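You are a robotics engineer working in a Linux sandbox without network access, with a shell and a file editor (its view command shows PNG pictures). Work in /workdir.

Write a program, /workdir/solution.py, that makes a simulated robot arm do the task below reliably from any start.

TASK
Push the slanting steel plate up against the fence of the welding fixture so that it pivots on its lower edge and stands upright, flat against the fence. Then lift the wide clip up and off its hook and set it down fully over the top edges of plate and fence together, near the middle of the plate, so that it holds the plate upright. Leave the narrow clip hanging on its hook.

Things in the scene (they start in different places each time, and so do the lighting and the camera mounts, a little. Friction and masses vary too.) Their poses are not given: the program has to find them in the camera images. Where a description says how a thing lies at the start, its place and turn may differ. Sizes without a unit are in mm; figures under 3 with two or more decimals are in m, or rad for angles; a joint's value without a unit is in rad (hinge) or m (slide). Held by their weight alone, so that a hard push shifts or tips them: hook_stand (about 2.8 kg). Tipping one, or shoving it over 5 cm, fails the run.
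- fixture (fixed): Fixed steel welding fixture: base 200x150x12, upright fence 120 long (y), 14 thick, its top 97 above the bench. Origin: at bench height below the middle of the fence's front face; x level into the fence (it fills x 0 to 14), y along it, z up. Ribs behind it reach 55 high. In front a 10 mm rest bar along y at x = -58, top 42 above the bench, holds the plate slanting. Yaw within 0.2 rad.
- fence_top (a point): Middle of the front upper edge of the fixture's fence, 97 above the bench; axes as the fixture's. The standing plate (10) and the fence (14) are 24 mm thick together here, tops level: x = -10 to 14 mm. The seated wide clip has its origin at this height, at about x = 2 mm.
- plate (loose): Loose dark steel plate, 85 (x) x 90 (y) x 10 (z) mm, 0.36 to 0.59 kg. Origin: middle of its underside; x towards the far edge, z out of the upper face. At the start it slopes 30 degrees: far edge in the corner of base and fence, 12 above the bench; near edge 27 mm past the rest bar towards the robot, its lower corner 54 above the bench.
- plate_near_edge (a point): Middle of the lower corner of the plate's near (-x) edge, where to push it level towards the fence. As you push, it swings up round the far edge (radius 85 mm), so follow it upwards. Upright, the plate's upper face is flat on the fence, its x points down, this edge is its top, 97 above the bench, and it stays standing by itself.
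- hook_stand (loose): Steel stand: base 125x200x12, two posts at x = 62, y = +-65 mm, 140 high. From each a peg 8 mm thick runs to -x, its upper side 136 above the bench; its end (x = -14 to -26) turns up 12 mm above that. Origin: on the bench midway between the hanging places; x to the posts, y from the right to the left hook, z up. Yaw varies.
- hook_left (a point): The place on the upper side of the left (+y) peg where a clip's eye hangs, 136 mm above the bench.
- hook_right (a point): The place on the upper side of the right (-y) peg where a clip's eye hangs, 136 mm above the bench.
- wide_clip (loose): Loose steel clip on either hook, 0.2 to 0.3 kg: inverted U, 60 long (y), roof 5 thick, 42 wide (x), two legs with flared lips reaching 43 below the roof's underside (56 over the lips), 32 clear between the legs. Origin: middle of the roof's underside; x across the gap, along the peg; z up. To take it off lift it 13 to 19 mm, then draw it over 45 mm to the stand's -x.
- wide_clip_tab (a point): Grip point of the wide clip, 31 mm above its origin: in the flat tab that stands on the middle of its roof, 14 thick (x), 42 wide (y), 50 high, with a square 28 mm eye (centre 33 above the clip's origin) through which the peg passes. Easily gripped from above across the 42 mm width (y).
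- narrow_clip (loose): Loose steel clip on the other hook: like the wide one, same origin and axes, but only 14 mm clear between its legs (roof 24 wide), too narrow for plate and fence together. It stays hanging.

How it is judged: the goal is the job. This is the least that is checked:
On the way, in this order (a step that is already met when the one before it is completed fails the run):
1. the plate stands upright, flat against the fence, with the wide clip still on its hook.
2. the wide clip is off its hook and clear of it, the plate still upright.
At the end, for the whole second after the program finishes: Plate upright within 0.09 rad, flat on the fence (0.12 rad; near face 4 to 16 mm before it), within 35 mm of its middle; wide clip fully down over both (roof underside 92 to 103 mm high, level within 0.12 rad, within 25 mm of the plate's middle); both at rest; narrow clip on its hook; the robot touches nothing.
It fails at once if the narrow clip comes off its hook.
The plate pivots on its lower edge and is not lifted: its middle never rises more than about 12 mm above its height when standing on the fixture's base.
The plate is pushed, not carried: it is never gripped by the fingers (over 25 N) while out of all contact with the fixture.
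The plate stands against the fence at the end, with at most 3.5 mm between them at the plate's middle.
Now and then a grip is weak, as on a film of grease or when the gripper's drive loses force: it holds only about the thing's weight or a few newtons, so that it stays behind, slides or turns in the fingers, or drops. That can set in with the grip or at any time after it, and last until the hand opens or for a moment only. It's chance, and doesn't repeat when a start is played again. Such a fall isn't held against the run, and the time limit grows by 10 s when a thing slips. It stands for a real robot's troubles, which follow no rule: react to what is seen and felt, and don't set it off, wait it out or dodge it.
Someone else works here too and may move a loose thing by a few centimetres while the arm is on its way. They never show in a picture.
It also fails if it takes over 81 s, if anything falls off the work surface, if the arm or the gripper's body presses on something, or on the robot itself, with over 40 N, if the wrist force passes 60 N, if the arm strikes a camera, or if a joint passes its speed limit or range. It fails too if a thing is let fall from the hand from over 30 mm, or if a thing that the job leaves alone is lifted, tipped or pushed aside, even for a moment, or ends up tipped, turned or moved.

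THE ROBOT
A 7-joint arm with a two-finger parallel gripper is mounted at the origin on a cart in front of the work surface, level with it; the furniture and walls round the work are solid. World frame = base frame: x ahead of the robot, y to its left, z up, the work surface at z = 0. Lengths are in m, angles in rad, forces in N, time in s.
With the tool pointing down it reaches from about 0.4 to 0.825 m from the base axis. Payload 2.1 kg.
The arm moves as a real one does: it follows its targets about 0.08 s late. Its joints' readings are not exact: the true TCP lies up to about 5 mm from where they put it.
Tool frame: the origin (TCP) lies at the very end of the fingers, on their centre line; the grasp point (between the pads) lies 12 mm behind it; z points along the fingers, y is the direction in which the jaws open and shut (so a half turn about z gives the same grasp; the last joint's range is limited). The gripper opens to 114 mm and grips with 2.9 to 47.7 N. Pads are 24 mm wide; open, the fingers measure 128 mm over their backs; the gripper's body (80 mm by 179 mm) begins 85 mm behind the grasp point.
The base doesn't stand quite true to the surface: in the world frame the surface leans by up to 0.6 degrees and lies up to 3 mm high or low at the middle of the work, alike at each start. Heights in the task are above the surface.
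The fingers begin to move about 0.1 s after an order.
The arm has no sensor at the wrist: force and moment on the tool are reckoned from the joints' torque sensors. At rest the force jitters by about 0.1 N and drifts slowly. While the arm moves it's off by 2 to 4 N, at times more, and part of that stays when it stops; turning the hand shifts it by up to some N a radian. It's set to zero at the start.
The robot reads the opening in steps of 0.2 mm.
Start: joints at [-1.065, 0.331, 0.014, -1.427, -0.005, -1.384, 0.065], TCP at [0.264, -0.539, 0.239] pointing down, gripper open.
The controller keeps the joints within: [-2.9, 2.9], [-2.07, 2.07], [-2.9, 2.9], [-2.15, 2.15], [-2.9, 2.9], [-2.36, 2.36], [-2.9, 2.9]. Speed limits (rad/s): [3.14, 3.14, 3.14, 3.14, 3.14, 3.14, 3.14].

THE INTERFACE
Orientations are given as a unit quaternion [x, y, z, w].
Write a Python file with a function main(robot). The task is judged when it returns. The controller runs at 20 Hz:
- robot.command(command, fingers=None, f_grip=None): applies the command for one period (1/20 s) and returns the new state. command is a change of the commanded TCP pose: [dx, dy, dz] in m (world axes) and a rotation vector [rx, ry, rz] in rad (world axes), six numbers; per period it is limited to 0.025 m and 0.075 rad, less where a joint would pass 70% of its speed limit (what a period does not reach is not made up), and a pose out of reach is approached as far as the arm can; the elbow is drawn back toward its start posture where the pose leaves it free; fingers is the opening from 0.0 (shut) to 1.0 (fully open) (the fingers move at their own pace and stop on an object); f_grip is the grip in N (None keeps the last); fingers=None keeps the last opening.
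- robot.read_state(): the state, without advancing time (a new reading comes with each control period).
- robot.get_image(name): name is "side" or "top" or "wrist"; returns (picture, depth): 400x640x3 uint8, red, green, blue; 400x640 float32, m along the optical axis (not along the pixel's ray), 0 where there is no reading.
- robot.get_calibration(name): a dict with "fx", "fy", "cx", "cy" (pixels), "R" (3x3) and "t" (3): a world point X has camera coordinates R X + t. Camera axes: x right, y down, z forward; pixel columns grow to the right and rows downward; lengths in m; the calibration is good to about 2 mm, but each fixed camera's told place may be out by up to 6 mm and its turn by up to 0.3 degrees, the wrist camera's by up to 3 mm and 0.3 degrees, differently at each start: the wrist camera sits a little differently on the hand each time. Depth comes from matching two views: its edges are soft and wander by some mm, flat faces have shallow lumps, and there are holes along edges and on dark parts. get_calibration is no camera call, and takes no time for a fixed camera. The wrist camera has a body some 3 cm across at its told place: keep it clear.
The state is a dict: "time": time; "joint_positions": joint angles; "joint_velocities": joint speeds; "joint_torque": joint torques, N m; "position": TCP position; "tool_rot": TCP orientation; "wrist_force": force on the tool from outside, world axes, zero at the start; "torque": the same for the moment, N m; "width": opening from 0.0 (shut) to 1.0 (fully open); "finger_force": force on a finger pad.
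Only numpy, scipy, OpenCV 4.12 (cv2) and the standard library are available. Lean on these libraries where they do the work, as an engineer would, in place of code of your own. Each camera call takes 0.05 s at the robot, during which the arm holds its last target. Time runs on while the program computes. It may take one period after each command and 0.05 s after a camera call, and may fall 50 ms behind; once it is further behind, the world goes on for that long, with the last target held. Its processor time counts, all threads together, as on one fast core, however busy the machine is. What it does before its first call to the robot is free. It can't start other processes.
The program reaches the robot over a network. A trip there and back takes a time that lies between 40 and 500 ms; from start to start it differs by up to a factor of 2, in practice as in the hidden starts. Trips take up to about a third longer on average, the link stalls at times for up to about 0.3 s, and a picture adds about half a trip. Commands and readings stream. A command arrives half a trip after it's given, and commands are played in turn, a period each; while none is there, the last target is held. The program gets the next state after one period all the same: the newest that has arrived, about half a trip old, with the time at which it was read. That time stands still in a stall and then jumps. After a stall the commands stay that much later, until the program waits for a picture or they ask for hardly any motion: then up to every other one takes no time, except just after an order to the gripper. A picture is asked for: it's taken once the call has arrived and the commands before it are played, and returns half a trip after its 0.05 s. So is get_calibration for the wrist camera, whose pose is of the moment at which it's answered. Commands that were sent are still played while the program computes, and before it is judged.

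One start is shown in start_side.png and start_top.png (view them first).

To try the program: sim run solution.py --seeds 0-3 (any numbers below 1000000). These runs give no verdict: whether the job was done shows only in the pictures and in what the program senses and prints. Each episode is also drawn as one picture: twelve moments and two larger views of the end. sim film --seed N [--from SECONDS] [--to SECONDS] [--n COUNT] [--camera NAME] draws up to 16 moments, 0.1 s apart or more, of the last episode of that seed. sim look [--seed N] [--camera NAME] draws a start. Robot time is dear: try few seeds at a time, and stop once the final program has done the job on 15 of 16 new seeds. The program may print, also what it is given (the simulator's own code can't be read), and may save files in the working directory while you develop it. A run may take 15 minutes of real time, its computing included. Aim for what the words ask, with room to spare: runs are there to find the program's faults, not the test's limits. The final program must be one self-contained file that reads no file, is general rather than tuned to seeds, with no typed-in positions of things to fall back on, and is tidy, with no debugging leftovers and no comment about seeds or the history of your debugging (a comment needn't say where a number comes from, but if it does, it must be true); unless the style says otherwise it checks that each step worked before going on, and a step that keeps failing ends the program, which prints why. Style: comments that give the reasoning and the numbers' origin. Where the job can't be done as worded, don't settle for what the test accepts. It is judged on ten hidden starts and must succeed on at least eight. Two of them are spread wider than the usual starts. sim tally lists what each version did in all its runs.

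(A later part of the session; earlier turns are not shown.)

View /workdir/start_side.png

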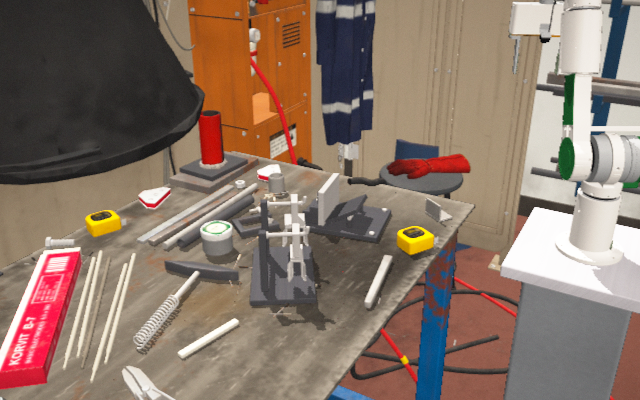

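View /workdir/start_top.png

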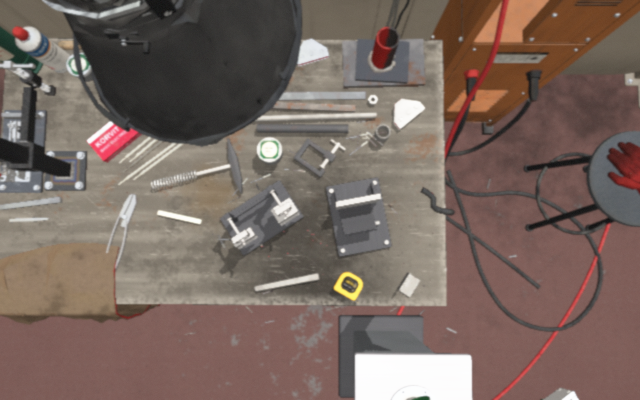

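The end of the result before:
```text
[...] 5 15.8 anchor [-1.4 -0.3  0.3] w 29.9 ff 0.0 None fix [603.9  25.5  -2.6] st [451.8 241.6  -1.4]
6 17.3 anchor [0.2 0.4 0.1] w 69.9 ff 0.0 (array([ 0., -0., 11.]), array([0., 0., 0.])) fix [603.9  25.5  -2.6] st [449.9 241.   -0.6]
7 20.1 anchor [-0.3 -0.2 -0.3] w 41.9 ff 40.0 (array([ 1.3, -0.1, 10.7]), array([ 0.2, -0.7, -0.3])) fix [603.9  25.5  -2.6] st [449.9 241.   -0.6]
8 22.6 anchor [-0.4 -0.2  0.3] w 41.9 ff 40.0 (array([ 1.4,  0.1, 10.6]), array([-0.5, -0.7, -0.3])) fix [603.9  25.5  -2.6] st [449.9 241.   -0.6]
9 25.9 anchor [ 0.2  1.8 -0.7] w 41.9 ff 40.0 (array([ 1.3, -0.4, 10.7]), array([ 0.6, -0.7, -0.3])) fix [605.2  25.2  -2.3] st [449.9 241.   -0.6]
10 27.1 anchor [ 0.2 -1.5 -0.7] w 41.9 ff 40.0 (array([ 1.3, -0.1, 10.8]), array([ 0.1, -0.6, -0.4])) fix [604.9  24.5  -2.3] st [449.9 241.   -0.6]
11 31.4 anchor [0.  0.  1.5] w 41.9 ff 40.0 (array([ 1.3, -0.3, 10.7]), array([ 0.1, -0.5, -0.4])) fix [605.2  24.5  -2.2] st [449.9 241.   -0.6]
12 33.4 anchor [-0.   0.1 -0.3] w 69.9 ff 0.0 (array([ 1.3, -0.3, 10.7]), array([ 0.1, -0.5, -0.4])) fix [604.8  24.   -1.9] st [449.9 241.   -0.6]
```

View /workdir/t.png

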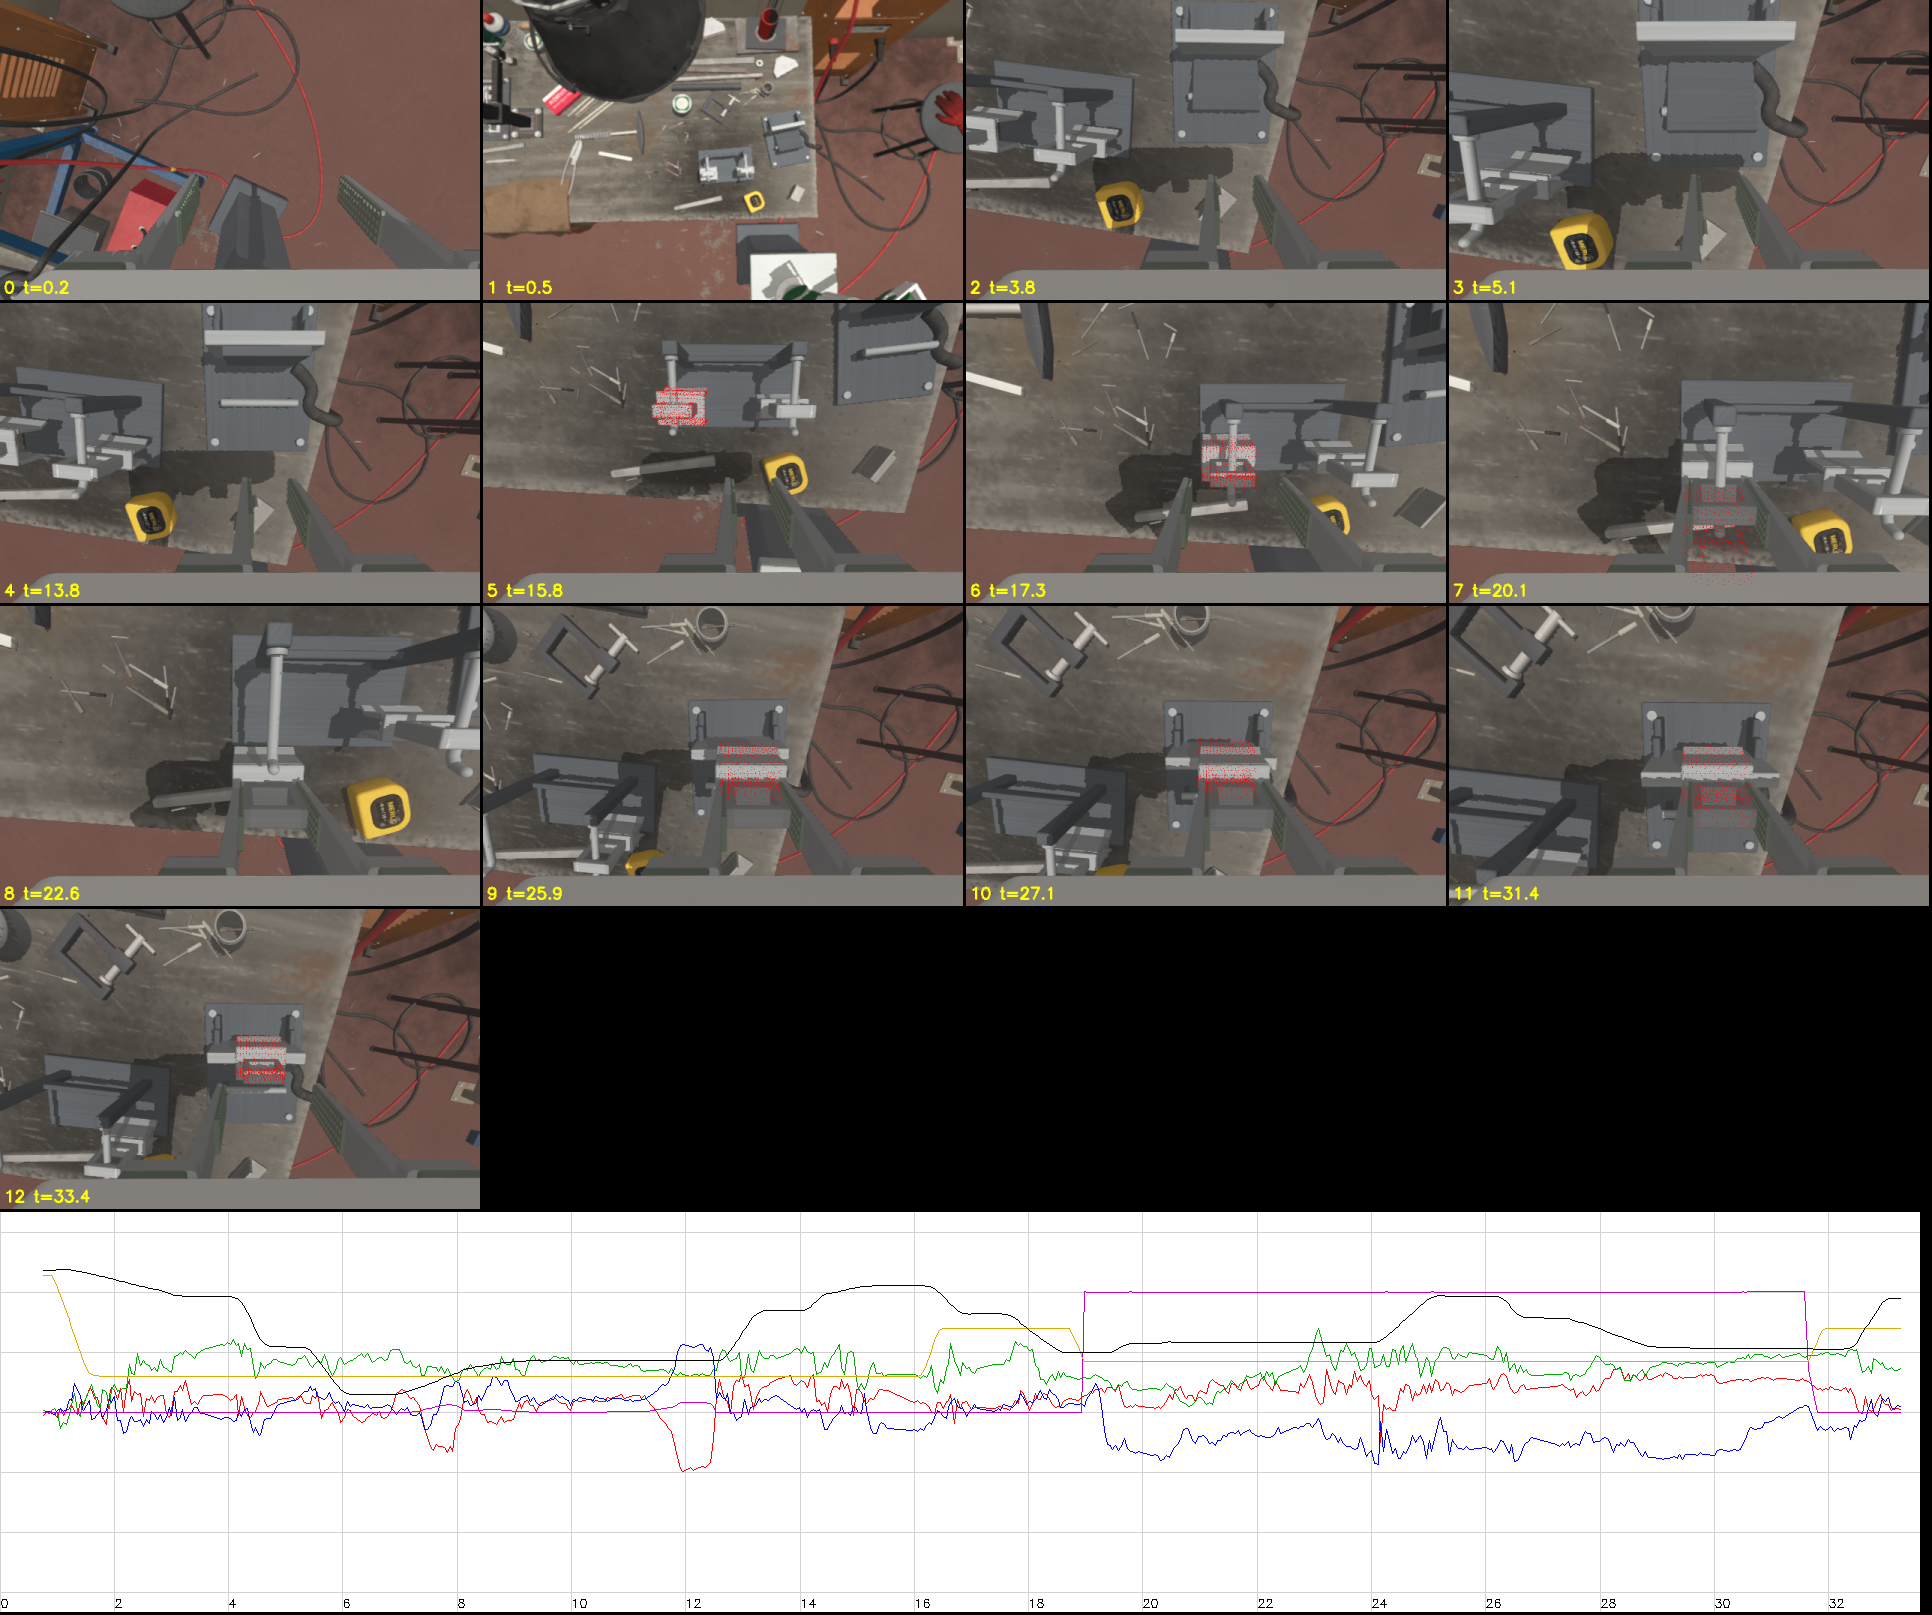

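```bash
cd /workdir; python3 show.py 17225299 0 23.7 24.6 | tail -19; echo;  python3 show.py 17225299 0 6.3 12.6 | tail -n +13 | awk 'NR%3==0'; echo; python3 show.py 17225299 0 18.6 20.4 | tail -n +13; python3 - <<'E'
import pickle,numpy as np
o=pickle.load(open('d/r_17225299.pkl','rb'))
for c,k,s in o['log']:
    if 23.9<s['time']<24.4: print(s['time'],s['joint_positions'].round(3),s['joint_velocities'].round(2))
E
python3 show.py 17226859
```

View /workdir/t.png

```text
11 31.4 anchor [0.  0.  1.5] w 41.9 ff 40.0 (array([ 1.3, -0.3, 10.7]), array([ 0.1, -0.5, -0.4])) fix [605.2  24.5  -2.2] st [449.9 241.   -0.6]
12 33.4 anchor [-0.   0.1 -0.3] w 69.9 ff 0.0 (array([ 1.3, -0.3, 10.7]), array([ 0.1, -0.5, -0.4])) fix [604.8  24.   -1.9] st [449.9 241.   -0.6]
23.76 [  0.8 -10.   -0. ] [391.1 164.  116. ] [ 2.5  4.3 -3. ] 41.9 40.0 {}
23.82 [ 0.9 -9.9  0. ] [392.1 152.3 116. ] [ 3.   3.5 -2.1] 41.9 40.0 {}
23.87 [ 1.3 -9.6  0.3] [392.9 142.4 116. ] [ 2.3  3.6 -2.9] 41.9 40.0 {}
23.92 [ 2.2 -8.9  0.8] [393.7 132.4 116. ] [ 2.1  3.9 -3.7] 41.9 40.0 {}
23.97 [ 3.3 -8.   1.5] [394.6 122.5 116. ] [ 2.6  5.3 -3.3] 41.9 40.0 {}
24.01 [ 4.7 -6.9  2.4] [395.7 114.4 116.2] [ 1.5  5.3 -3.2] 41.9 40.0 {}
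24.06 [ 6.  -5.9  3.2] [397.5 105.  116.6] [ 1.1  3.7 -4.3] 41.9 40.0 {}
24.12 [ 7.  -5.1  3.8] [398.5  94.4 117.2] [ 1.3  3.9 -4.4] 41.9 40.0 {}
24.17 [ 7.6 -4.6  4.2] [399.3  85.8 119.3] [-2.6  3.9 -0.8] 41.9 40.0 {}
24.22 [ 7.8 -4.4  4.3] [405.1  79.1 122. ] [ 0.6  4.8 -3.3] 41.9 40.0 {}
24.27 [ 7.9 -4.4  4.3] [412.3  73.3 125.9] [ 0.2  3.8 -1.4] 41.9 40.0 {}
24.32 [ 7.9 -4.4  4.3] [419.7  69.  130. ] [ 0.4  3.8 -2.4] 41.9 40.0 {}
24.37 [ 7.9 -4.4  4.3] [427.7  65.  134.3] [ 0.1  5.2 -3.5] 41.9 40.0 {}
24.42 [ 7.9 -4.4  4.3] [436.5  61.1 138.6] [ 0.2  5.1 -3.1] 41.9 40.0 {}
24.47 [ 7.9 -4.4  4.3] [445.6  57.3 143. ] [ 1.2  3.9 -3.9] 41.9 40.0 {}
24.52 [ 7.9 -4.4  4.3] [453.2  53.4 147.4] [ 2.   5.1 -3.9] 41.9 40.0 {}
24.57 [ 7.9 -4.4  4.3] [460.9  49.2 151.7] [ 1.6  5.6 -3.3] 41.9 40.0 {}

6.43 [0. 0. 0.] [499.9   1.7  29. ] [-0.5  4.9  0.6] 29.9 0.0 {}
6.58 [ 1.7  0.3 -0. ] [499.6   1.7  28.7] [-0.3  4.4  0.4] 29.9 0.0 {}
6.73 [ 2.   0.4 -0. ] [502.4   2.1  29.1] [-0.6  4.3  0.5] 29.9 0.0 {}
6.88 [1.2 0.2 1.4] [509.    3.4  29.2] [0.4 5.2 0.2] 29.9 0.0 {}
7.03 [0.9 0.2 1.8] [514.3   4.4  31.2] [1.9 4.8 0.3] 29.9 0.0 {}
7.17 [0.8 0.1 1.8] [517.3   4.9  35.8] [ 1.1  4.3 -0.2] 29.9 0.0 {}
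7.33 [0.9 0.2 1.8] [517.4   5.   40.3] [ 0.6  4.  -0. ] 29.9 0.0 {}
7.48 [1.  0.2 1.7] [518.5   5.2  45.2] [-2.1  3.8 -1.5] 29.9 1.0 {}
7.63 [1.1 0.2 1.7] [522.1   5.7  51.3] [-2.7  3.7 -0.2] 29.9 1.8 {}
7.78 [1.2 0.2 1.6] [526.3   6.3  57. ] [-3.   3.2  2.1] 29.9 2.3 {}
7.92 [1.3 0.2 1.5] [530.8   6.9  62.3] [-3.3  2.9  2.1] 29.9 2.2 {}
8.08 [1.5 0.3 1.3] [537.1   8.   68.5] [-0.2  3.3  1.7] 29.9 1.1 {}
8.22 [1.7 0.3 1. ] [541.7   9.   73.2] [1.3 3.9 0.5] 29.9 0.5 {}
8.37 [1.8 0.3 0.9] [545.1   9.6  75.6] [0.2 3.  1.4] 29.9 0.5 {}
8.53 [1.8 0.3 0.8] [550.2  10.5  78.3] [-0.8  3.7  2.1] 29.9 0.8 {}
8.68 [1.9 0.3 0.6] [555.6  11.5  80.6] [-1.   3.5  2.9] 29.9 0.8 {}
8.83 [1.9 0.4 0.5] [561.3  12.6  82.4] [-0.9  4.   2.6] 29.9 0.5 {}
8.98 [1.9 0.4 0.3] [566.9  13.7  83.7] [-0.6  4.5  1.4] 29.9 0.3 {}
9.13 [2.  0.4 0.2] [572.5  14.9  84.6] [0.3 3.1 1.2] 29.9 0.1 {}
9.28 [0.5 0.1 0. ] [578.3  16.3  85.3] [0.5 4.5 0.9] 29.9 0.0 {}
9.43 [0. 0. 0.] [584.1  17.6  85.6] [0.6 4.4 0.6] 29.9 0.0 {}
9.69 [0. 0. 0.] [582.8  17.   85.6] [1.3 4.6 1. ] 29.9 0.0 {}
9.84 [ 0.7  0.1 -0. ] [582.6  16.8  85.7] [0.7 4.6 1.3] 29.9 0.0 {}
9.99 [ 0.1  0.  -0. ] [583.2  16.8  85.6] [0.1 4.2 0.5] 29.9 0.0 {}
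10.14 [0. 0. 0.] [584.8  17.1  85.6] [0.9 4.  1.2] 29.9 0.0 {}
10.39 [0. 0. 0.] [584.8  17.1  85.6] [0.8 4.  1. ] 29.9 0.0 {}
10.54 [ 0.2  0.  -0. ] [584.8  17.1  85.7] [0.9 4.1 1.2] 29.9 0.0 {}
10.69 [0. 0. 0.] [585.3  17.2  85.6] [1.1 3.9 1. ] 29.9 0.1 {}
10.93 [0. 0. 0.] [585.3  17.3  85.6] [1.1 3.7 1. ] 29.9 0.0 {}
11.07 [ 0.5  0.1 -0. ] [585.3  17.3  85.6] [1.3 3.8 0.9] 29.9 0.0 {}
11.23 [0. 0. 0.] [585.3  17.3  85.6] [1.1 3.5 1. ] 29.9 0.1 {}
11.50 [0. 0. 0.] [585.3  17.3  85.6] [-0.1  3.5  1.8] 29.9 0.8 {}
11.65 [ 0.2  0.  -0. ] [585.4  17.3  85.5] [-1.   3.4  2.2] 29.9 1.2 {}
11.80 [0. 0. 0.] [585.4  17.3  85.5] [-2.6  3.2  3.6] 29.9 1.9 {}
11.95 [0. 0. 0.] [585.5  17.3  85.5] [-4.9  3.1  5.6] 29.9 3.1 {}
12.19 [0. 0. 0.] [585.4  17.3  85.5] [-4.7  3.2  5.5] 29.9 3.0 {}
12.34 [-2.1 -0.4  0.1] [585.4  17.3  85.5] [-4.6  3.   5.2] 29.9 3.0 {}
12.49 [-6.8 -1.2  2.3] [585.4  17.3  85.5] [-2.3  3.6  4.6] 29.9 1.9 {}

18.62 [0. 0. 0.] [447.4 305.9  99.1] [0.9 3.3 0.4] 69.9 0.0 {}
18.67 [0. 0. 0.] [447.5 306.   98.8] [1.  2.9 0.6] 69.9 0.0 {}
18.72 [0. 0. 0.] [447.5 305.9  98.7] [1.1 3.  0.7] 69.9 0.0 {}
18.88 [0. 0. 0.] [447.2 305.7  98.5] [1.  2.7 0.6] 54.3 0.0 {}
18.93 [0. 0. 0.] [447.2 305.7  98.5] [1.2 2.8 0.7] 47.5 0.0 {}
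18.98 [0. 0. 0.] [447.2 305.8  98.5] [1.4 2.8 0.5] 41.9 40.0 {}
19.02 [0. 0. 0.] [447.2 305.8  98.5] [1.4 2.8 1. ] 41.9 40.0 {}
19.07 [0. 0. 0.] [447.2 305.8  98.5] [1.7 2.8 1.6] 41.9 40.0 {}
19.12 [0.  0.  0.3] [447.2 305.8  98.5] [1.5 3.  1.8] 41.9 40.0 {}
19.17 [0. 0. 1.] [447.2 305.8  98.5] [1.9 3.1 2.4] 41.9 40.0 {}
19.23 [0.  0.  1.7] [447.1 305.8  98.5] [1.8 3.  2. ] 41.9 40.0 {}
19.27 [0. 0. 2.] [447.1 305.8  98.5] [2.  2.8 0.5] 41.9 40.0 {}
19.32 [0. 0. 2.] [446.5 305.3  98.6] [ 1.6  2.6 -1.5] 41.9 40.0 {}
19.38 [0. 0. 2.] [445.6 304.7  98.9] [ 2.   2.6 -2.7] 41.9 40.0 {}
19.43 [0. 0. 2.] [445.2 304.2  99.9] [ 2.   2.4 -2.8] 41.9 40.0 {}
19.48 [0. 0. 2.] [445.3 304.3 101.4] [ 2.   2.  -3.2] 41.9 40.0 {}
19.52 [0.  0.  1.7] [445.9 304.7 103.3] [ 1.7  1.8 -2.8] 41.9 40.0 {}
19.57 [0. 0. 1.] [446.9 305.5 106.3] [ 2.3  2.3 -3.2] 41.9 40.0 {}
19.62 [0.  0.  0.3] [447.  305.5 108.9] [ 1.2  2.2 -2.9] 41.9 40.0 {}
19.68 [0. 0. 0.] [447.2 305.7 111.2] [ 0.5  2.4 -2.2] 41.9 40.0 {}
19.73 [0. 0. 0.] [447.5 305.9 113. ] [ 0.4  2.6 -3. ] 41.9 40.0 {}
19.77 [0. 0. 0.] [447.6 306.  113.9] [ 0.6  2.  -3.3] 41.9 40.0 {}
19.82 [0. 0. 0.] [447.5 306.  114.3] [ 0.4  1.9 -3.3] 41.9 40.0 {}
19.88 [0. 0. 0.] [447.5 305.9 114.4] [ 0.6  1.9 -3.4] 41.9 40.0 {}
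19.92 [0. 0. 0.] [447.4 305.9 114.4] [ 0.5  1.8 -3.3] 41.9 40.0 {}
20.16 [-0.3 -0.   0. ] [447.6 306.  114.8] [ 0.4  2.  -3.6] 41.9 40.0 {}
20.22 [-0.9 -0.1  0. ] [447.6 306.  114.8] [ 0.3  2.  -3.5] 41.9 40.0 {}
20.27 [-1.2 -0.1  0. ] [447.6 306.  114.8] [ 0.4  1.9 -3.7] 41.9 40.0 {}
20.32 [-1.2 -0.1  0. ] [447.5 306.  114.9] [ 0.3  1.8 -4. ] 41.9 40.0 {}
20.37 [-1.2 -0.1  0. ] [447.4 306.2 115.6] [ 0.5  2.1 -4. ] 41.9 40.0 {}
23.9167 [ 0.566  0.1   -0.177 -2.009  0.042 -1.058  0.274] [-0.25 -0.06 -0.2  -0.07  0.   -0.   -0.45]
23.9667 [ 0.554  0.098 -0.187 -2.012  0.042 -1.058  0.251] [-0.25 -0.04 -0.2  -0.05  0.   -0.01 -0.45]
24.0083 [ 0.543  0.096 -0.196 -2.013  0.042 -1.058  0.232] [-0.26 -0.03 -0.2  -0.02  0.   -0.01 -0.46]
24.0583 [ 0.53   0.096 -0.205 -2.013  0.042 -1.059  0.209] [-0.26  0.   -0.18 -0.   -0.    0.01 -0.46]
24.1167 [ 0.514  0.096 -0.215 -2.012  0.043 -1.064  0.182] [-0.27  0.02 -0.17  0.09  0.02 -0.22 -0.45]
24.1667 [ 0.501  0.099 -0.223 -2.004  0.044 -1.078  0.16 ] [-0.28  0.08 -0.14  0.19  0.05 -0.17 -0.44]
24.2167 [ 0.486  0.104 -0.229 -1.991  0.046 -1.084  0.138] [-0.3   0.14 -0.1   0.32  0.03 -0.15 -0.44]
24.2667 [ 0.473  0.112 -0.234 -1.974  0.047 -1.093  0.116] [-0.26  0.17 -0.08  0.38  0.06 -0.2  -0.45]
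24.3167 [ 0.46   0.121 -0.237 -1.954  0.05  -1.103  0.094] [-0.26  0.19 -0.05  0.42  0.07 -0.22 -0.41]
24.3667 [ 0.446  0.131 -0.239 -1.932  0.052 -1.114  0.074] [-0.26  0.2  -0.03  0.44  0.04 -0.2  -0.42]
1 0.5 anchor [ 0. -0.  0.] w 113.9 ff 0.0 None fix [625. 100.   0.] st [490. 370.   0.]
2 4.2 anchor [-2.  -6.6  2.1] w 29.9 ff 0.0 None fix [615.9  95.5  -3.1] st [490. 370.   0.]
3 5.5 anchor [-1.4  4.2 -1. ] w 29.9 ff 0.0 None fix [615.5  97.1  -3.2] st [490. 370.   0.]
4 14.4 anchor [ 2.2 -0.3  0.9] w 29.9 ff 0.0 None fix [615.8  95.6  -2.8] st [490. 370.   0.]
5 16.4 anchor [-0.5 -0.4  0.1] w 29.9 ff 0.0 None fix [615.8  95.6  -2.8] st [483.1 368.8  -1.7]
6 18.0 anchor [-0.4  0.6 -0.2] w 69.9 ff 0.0 (array([ 0., -0., 11.]), array([0., 0., 0.])) fix [615.8  95.6  -2.8] st [480.3 370.8  -1.3]
7 21.0 anchor [ 0.1 -0.4  0.1] w 41.9 ff 40.0 (array([ 0.1, -0.3, 10.9]), array([ 0.3, -0.2,  0.2])) fix [615.8  95.6  -2.8] st [480.3 370.8  -1.3]
8 23.5 anchor [-0.4  0.   0.3] w 41.9 ff 40.0 (array([ 0.1, -0. , 11. ]), array([-0. , -0.2,  0.5])) fix [615.8  95.6  -2.8] st [480.3 370.8  -1.3]
9 26.4 anchor [ 0.2  1.7 -0.6] w 41.9 ff 40.0 (array([ 0.1, -0.3, 11.1]), array([ 0.1, -0.3,  0.5])) fix [616.8  96.5  -2.4] st [480.3 370.8  -1.3]
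10 27.6 anchor [ 1.  -1.5 -0.4] w 41.9 ff 40.0 (array([ 0.1,  0. , 11. ]), array([-0.1, -0.2,  0.3])) fix [616.9  95.9  -2.6] st [480.3 370.8  -1.3]
11 31.6 anchor [-0.7 -0.1  0.9] w 41.9 ff 40.0 (array([ 0.1, -0.3, 10.9]), array([ 0.1, -0.3,  0.5])) fix [616.8  96.1  -2.1] st [480.3 370.8  -1.3]
12 33.6 anchor [0.  0.  0.1] w 69.9 ff 0.0 (array([ 0.1, -0.3, 10.9]), array([ 0.1, -0.3,  0.5])) fix [616.2  95.7  -2.2] st [480.3 370.8  -1.3]
```

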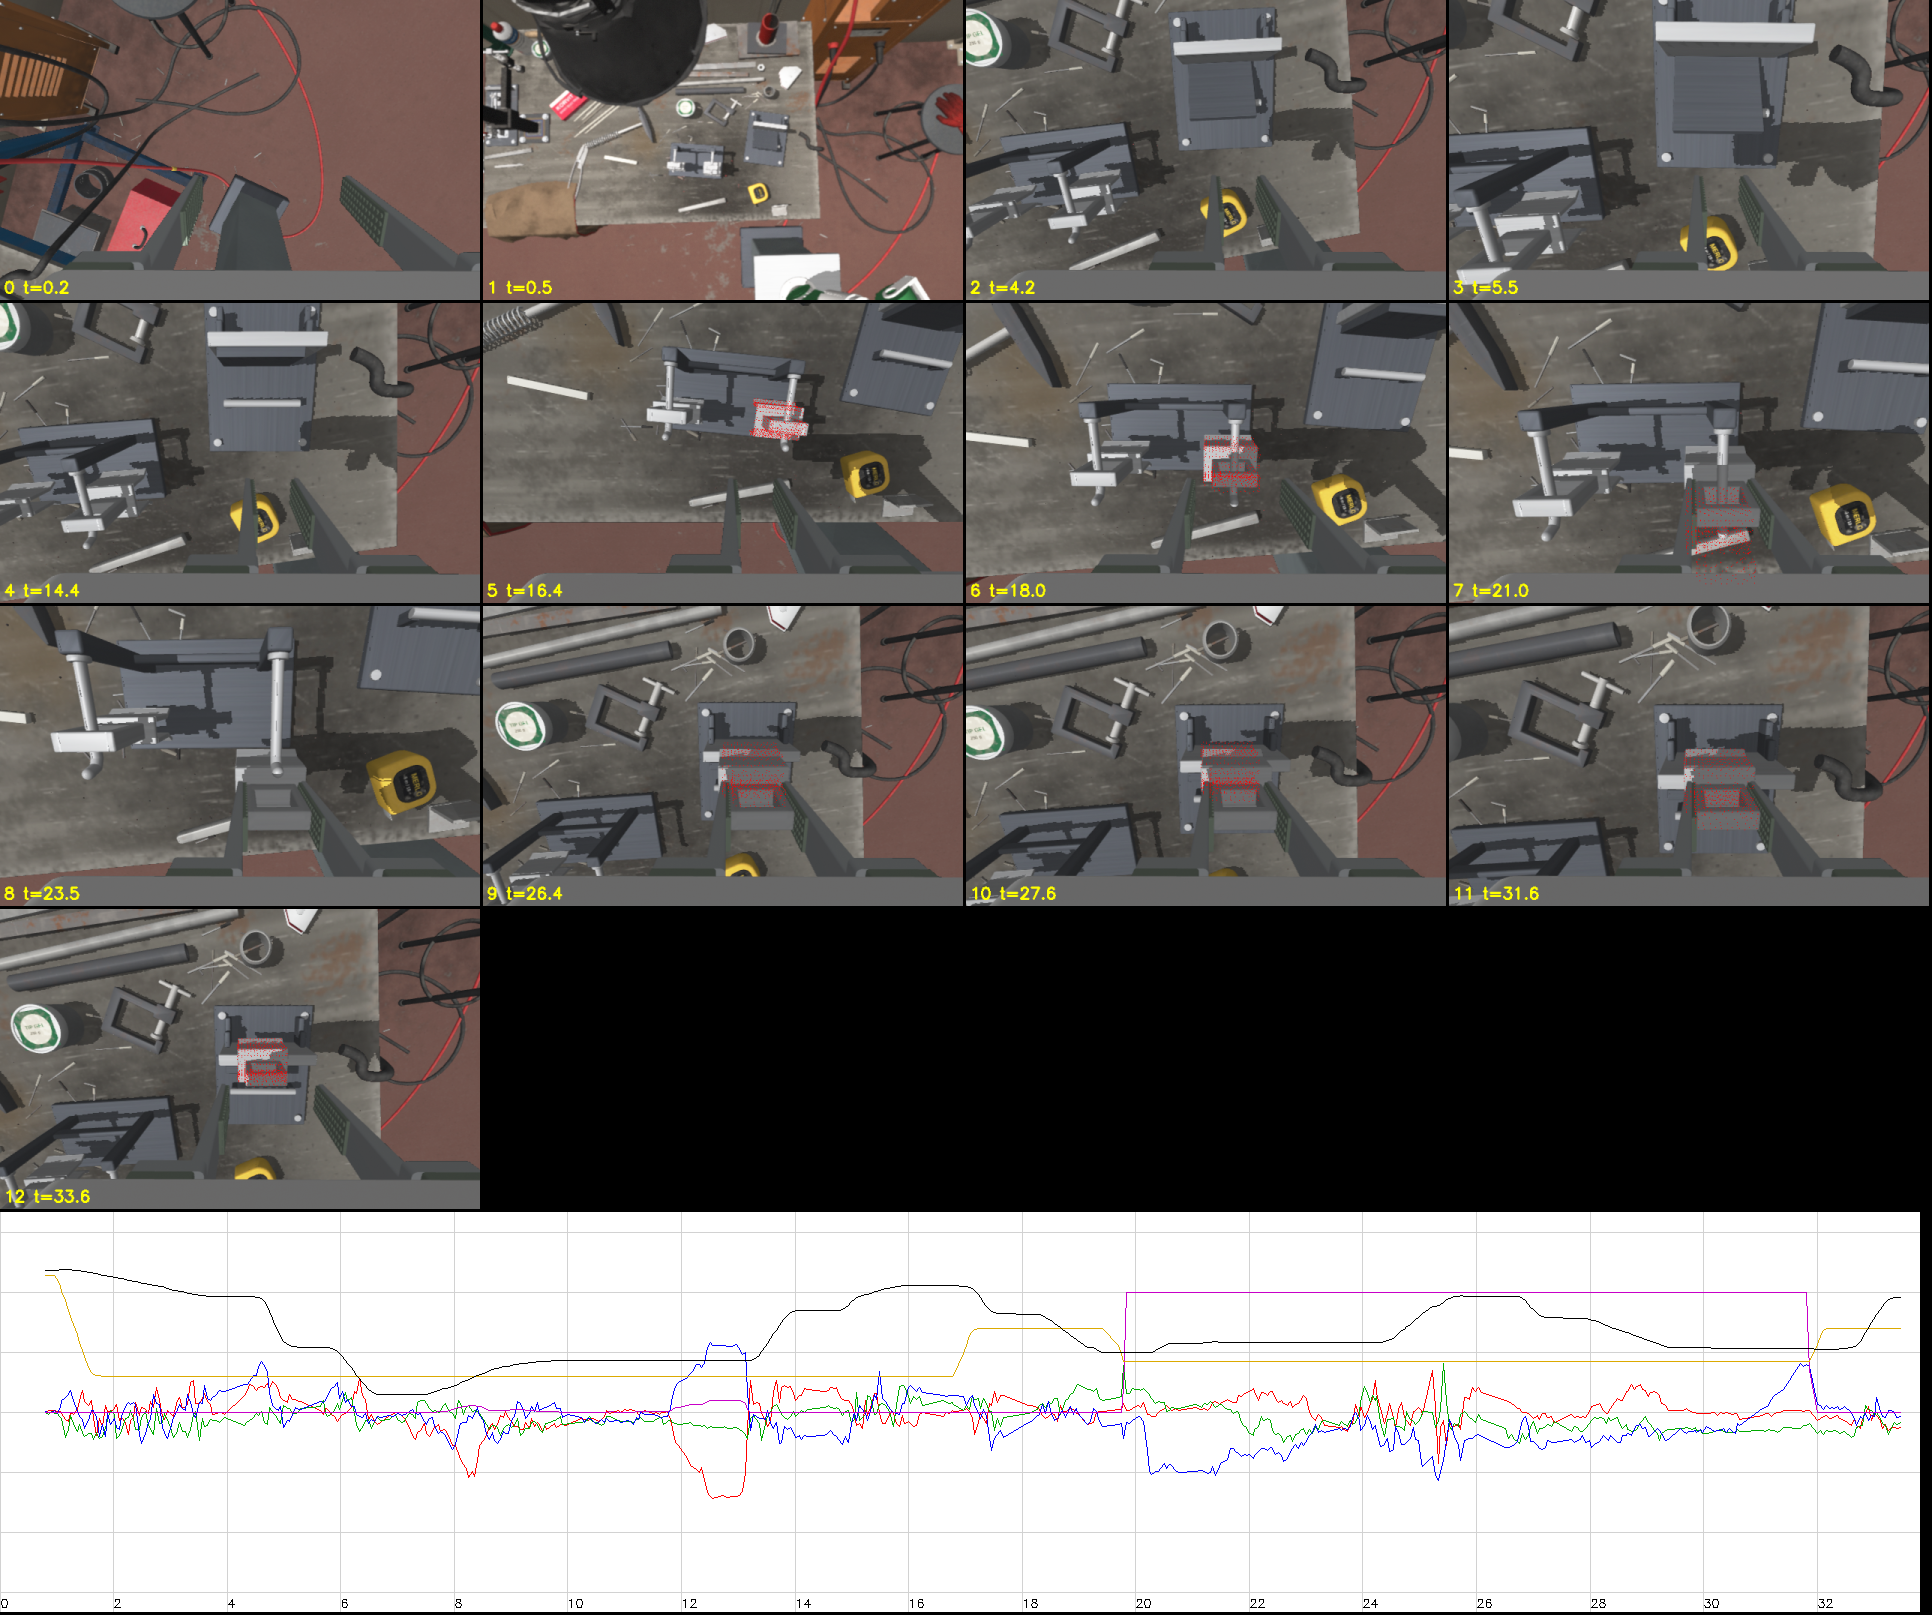

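```bash
cd /workdir; cat > k.py <<'E'
import pickle,glob,numpy as np,itertools
from scipy.spatial.transform import Rotation as R
S=[s for f in glob.glob('d/p1*') for p,s in pickle.load(open(f,'rb'))['log']][::3]
q=np.array([s['joint_positions'] for s in S]);P=np.array([s['position'] for s in S]);T=R.from_quat([s['tool_rot'] for s in S]).as_matrix()
r=lambda a,k,s=1:R.from_euler(a,s*q[:,k:k+1])
R1=r('z',0);R2=R1*r('y',1);R3=R2*r('z',2);R4=R3*r('y',3,-1);R5=R4*r('z',4)
for s6 in (1,-1):
    R6=R5*r('y',5,s6); print(s6,abs(R6.as_matrix()[:,:,2]-T[:,:,2]).max())
A=np.stack([np.tile([0,0,1.],(len(q),1)),R2.as_matrix()[:,:,2],R4.as_matrix()[:,:,2],T[:,:,2]],-1).reshape(-1,4)
x=np.linalg.lstsq(A,P.ravel(),rcond=None)[0];print(x,np.std(A@x-P.ravel()))
A=np.c_[A,R3.as_matrix()[:,:,0].ravel(),R4.as_matrix()[:,:,0].ravel(),R1.as_matrix()[:,:,0].ravel(),R3.as_matrix()[:,:,1].ravel(),R5.as_matrix()[:,:,1].ravel(),R1.as_matrix()[:,:,1].ravel()]
x=np.linalg.lstsq(A,P.ravel(),rcond=None)[0];print(x.round(4),np.std(A@x-P.ravel()))
W=np.linalg.norm(P-x[3]*T[:,:,2]-[0,0,x[0]],axis=1);i=np.argsort(q[:,3]);print(np.c_[q[i,3],W[i]][:60:4])
E
python3 k.py
```

```text
1 1.937722716196777
-1 4.440892098500626e-16
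[0.28828043 0.4233842  0.46260171 0.35937594] 0.021530520305101303
[ 0.2136  0.475   0.4515  0.3402 -0.      0.     -0.     -0.0673 -0.0361
  0.0664] 6.784636998414865e-16
[[-2.14936581  0.44723665]
 [-2.14723682  0.42605497]
 [-2.14414665  0.4292595 ]
 [-2.14180874  0.427896  ]
 [-2.11302311  0.43989088]
 [-2.03280061  0.49941674]
 [-1.96741155  0.53087548]
 [-1.93849108  0.53635351]
 [-1.93049305  0.50881031]
 [-1.91798755  0.54415264]
 [-1.91496172  0.54367896]
 [-1.89992506  0.55955367]
 [-1.88748436  0.55817308]
 [-1.87703025  0.55832444]
 [-1.85544138  0.57060764]]
```

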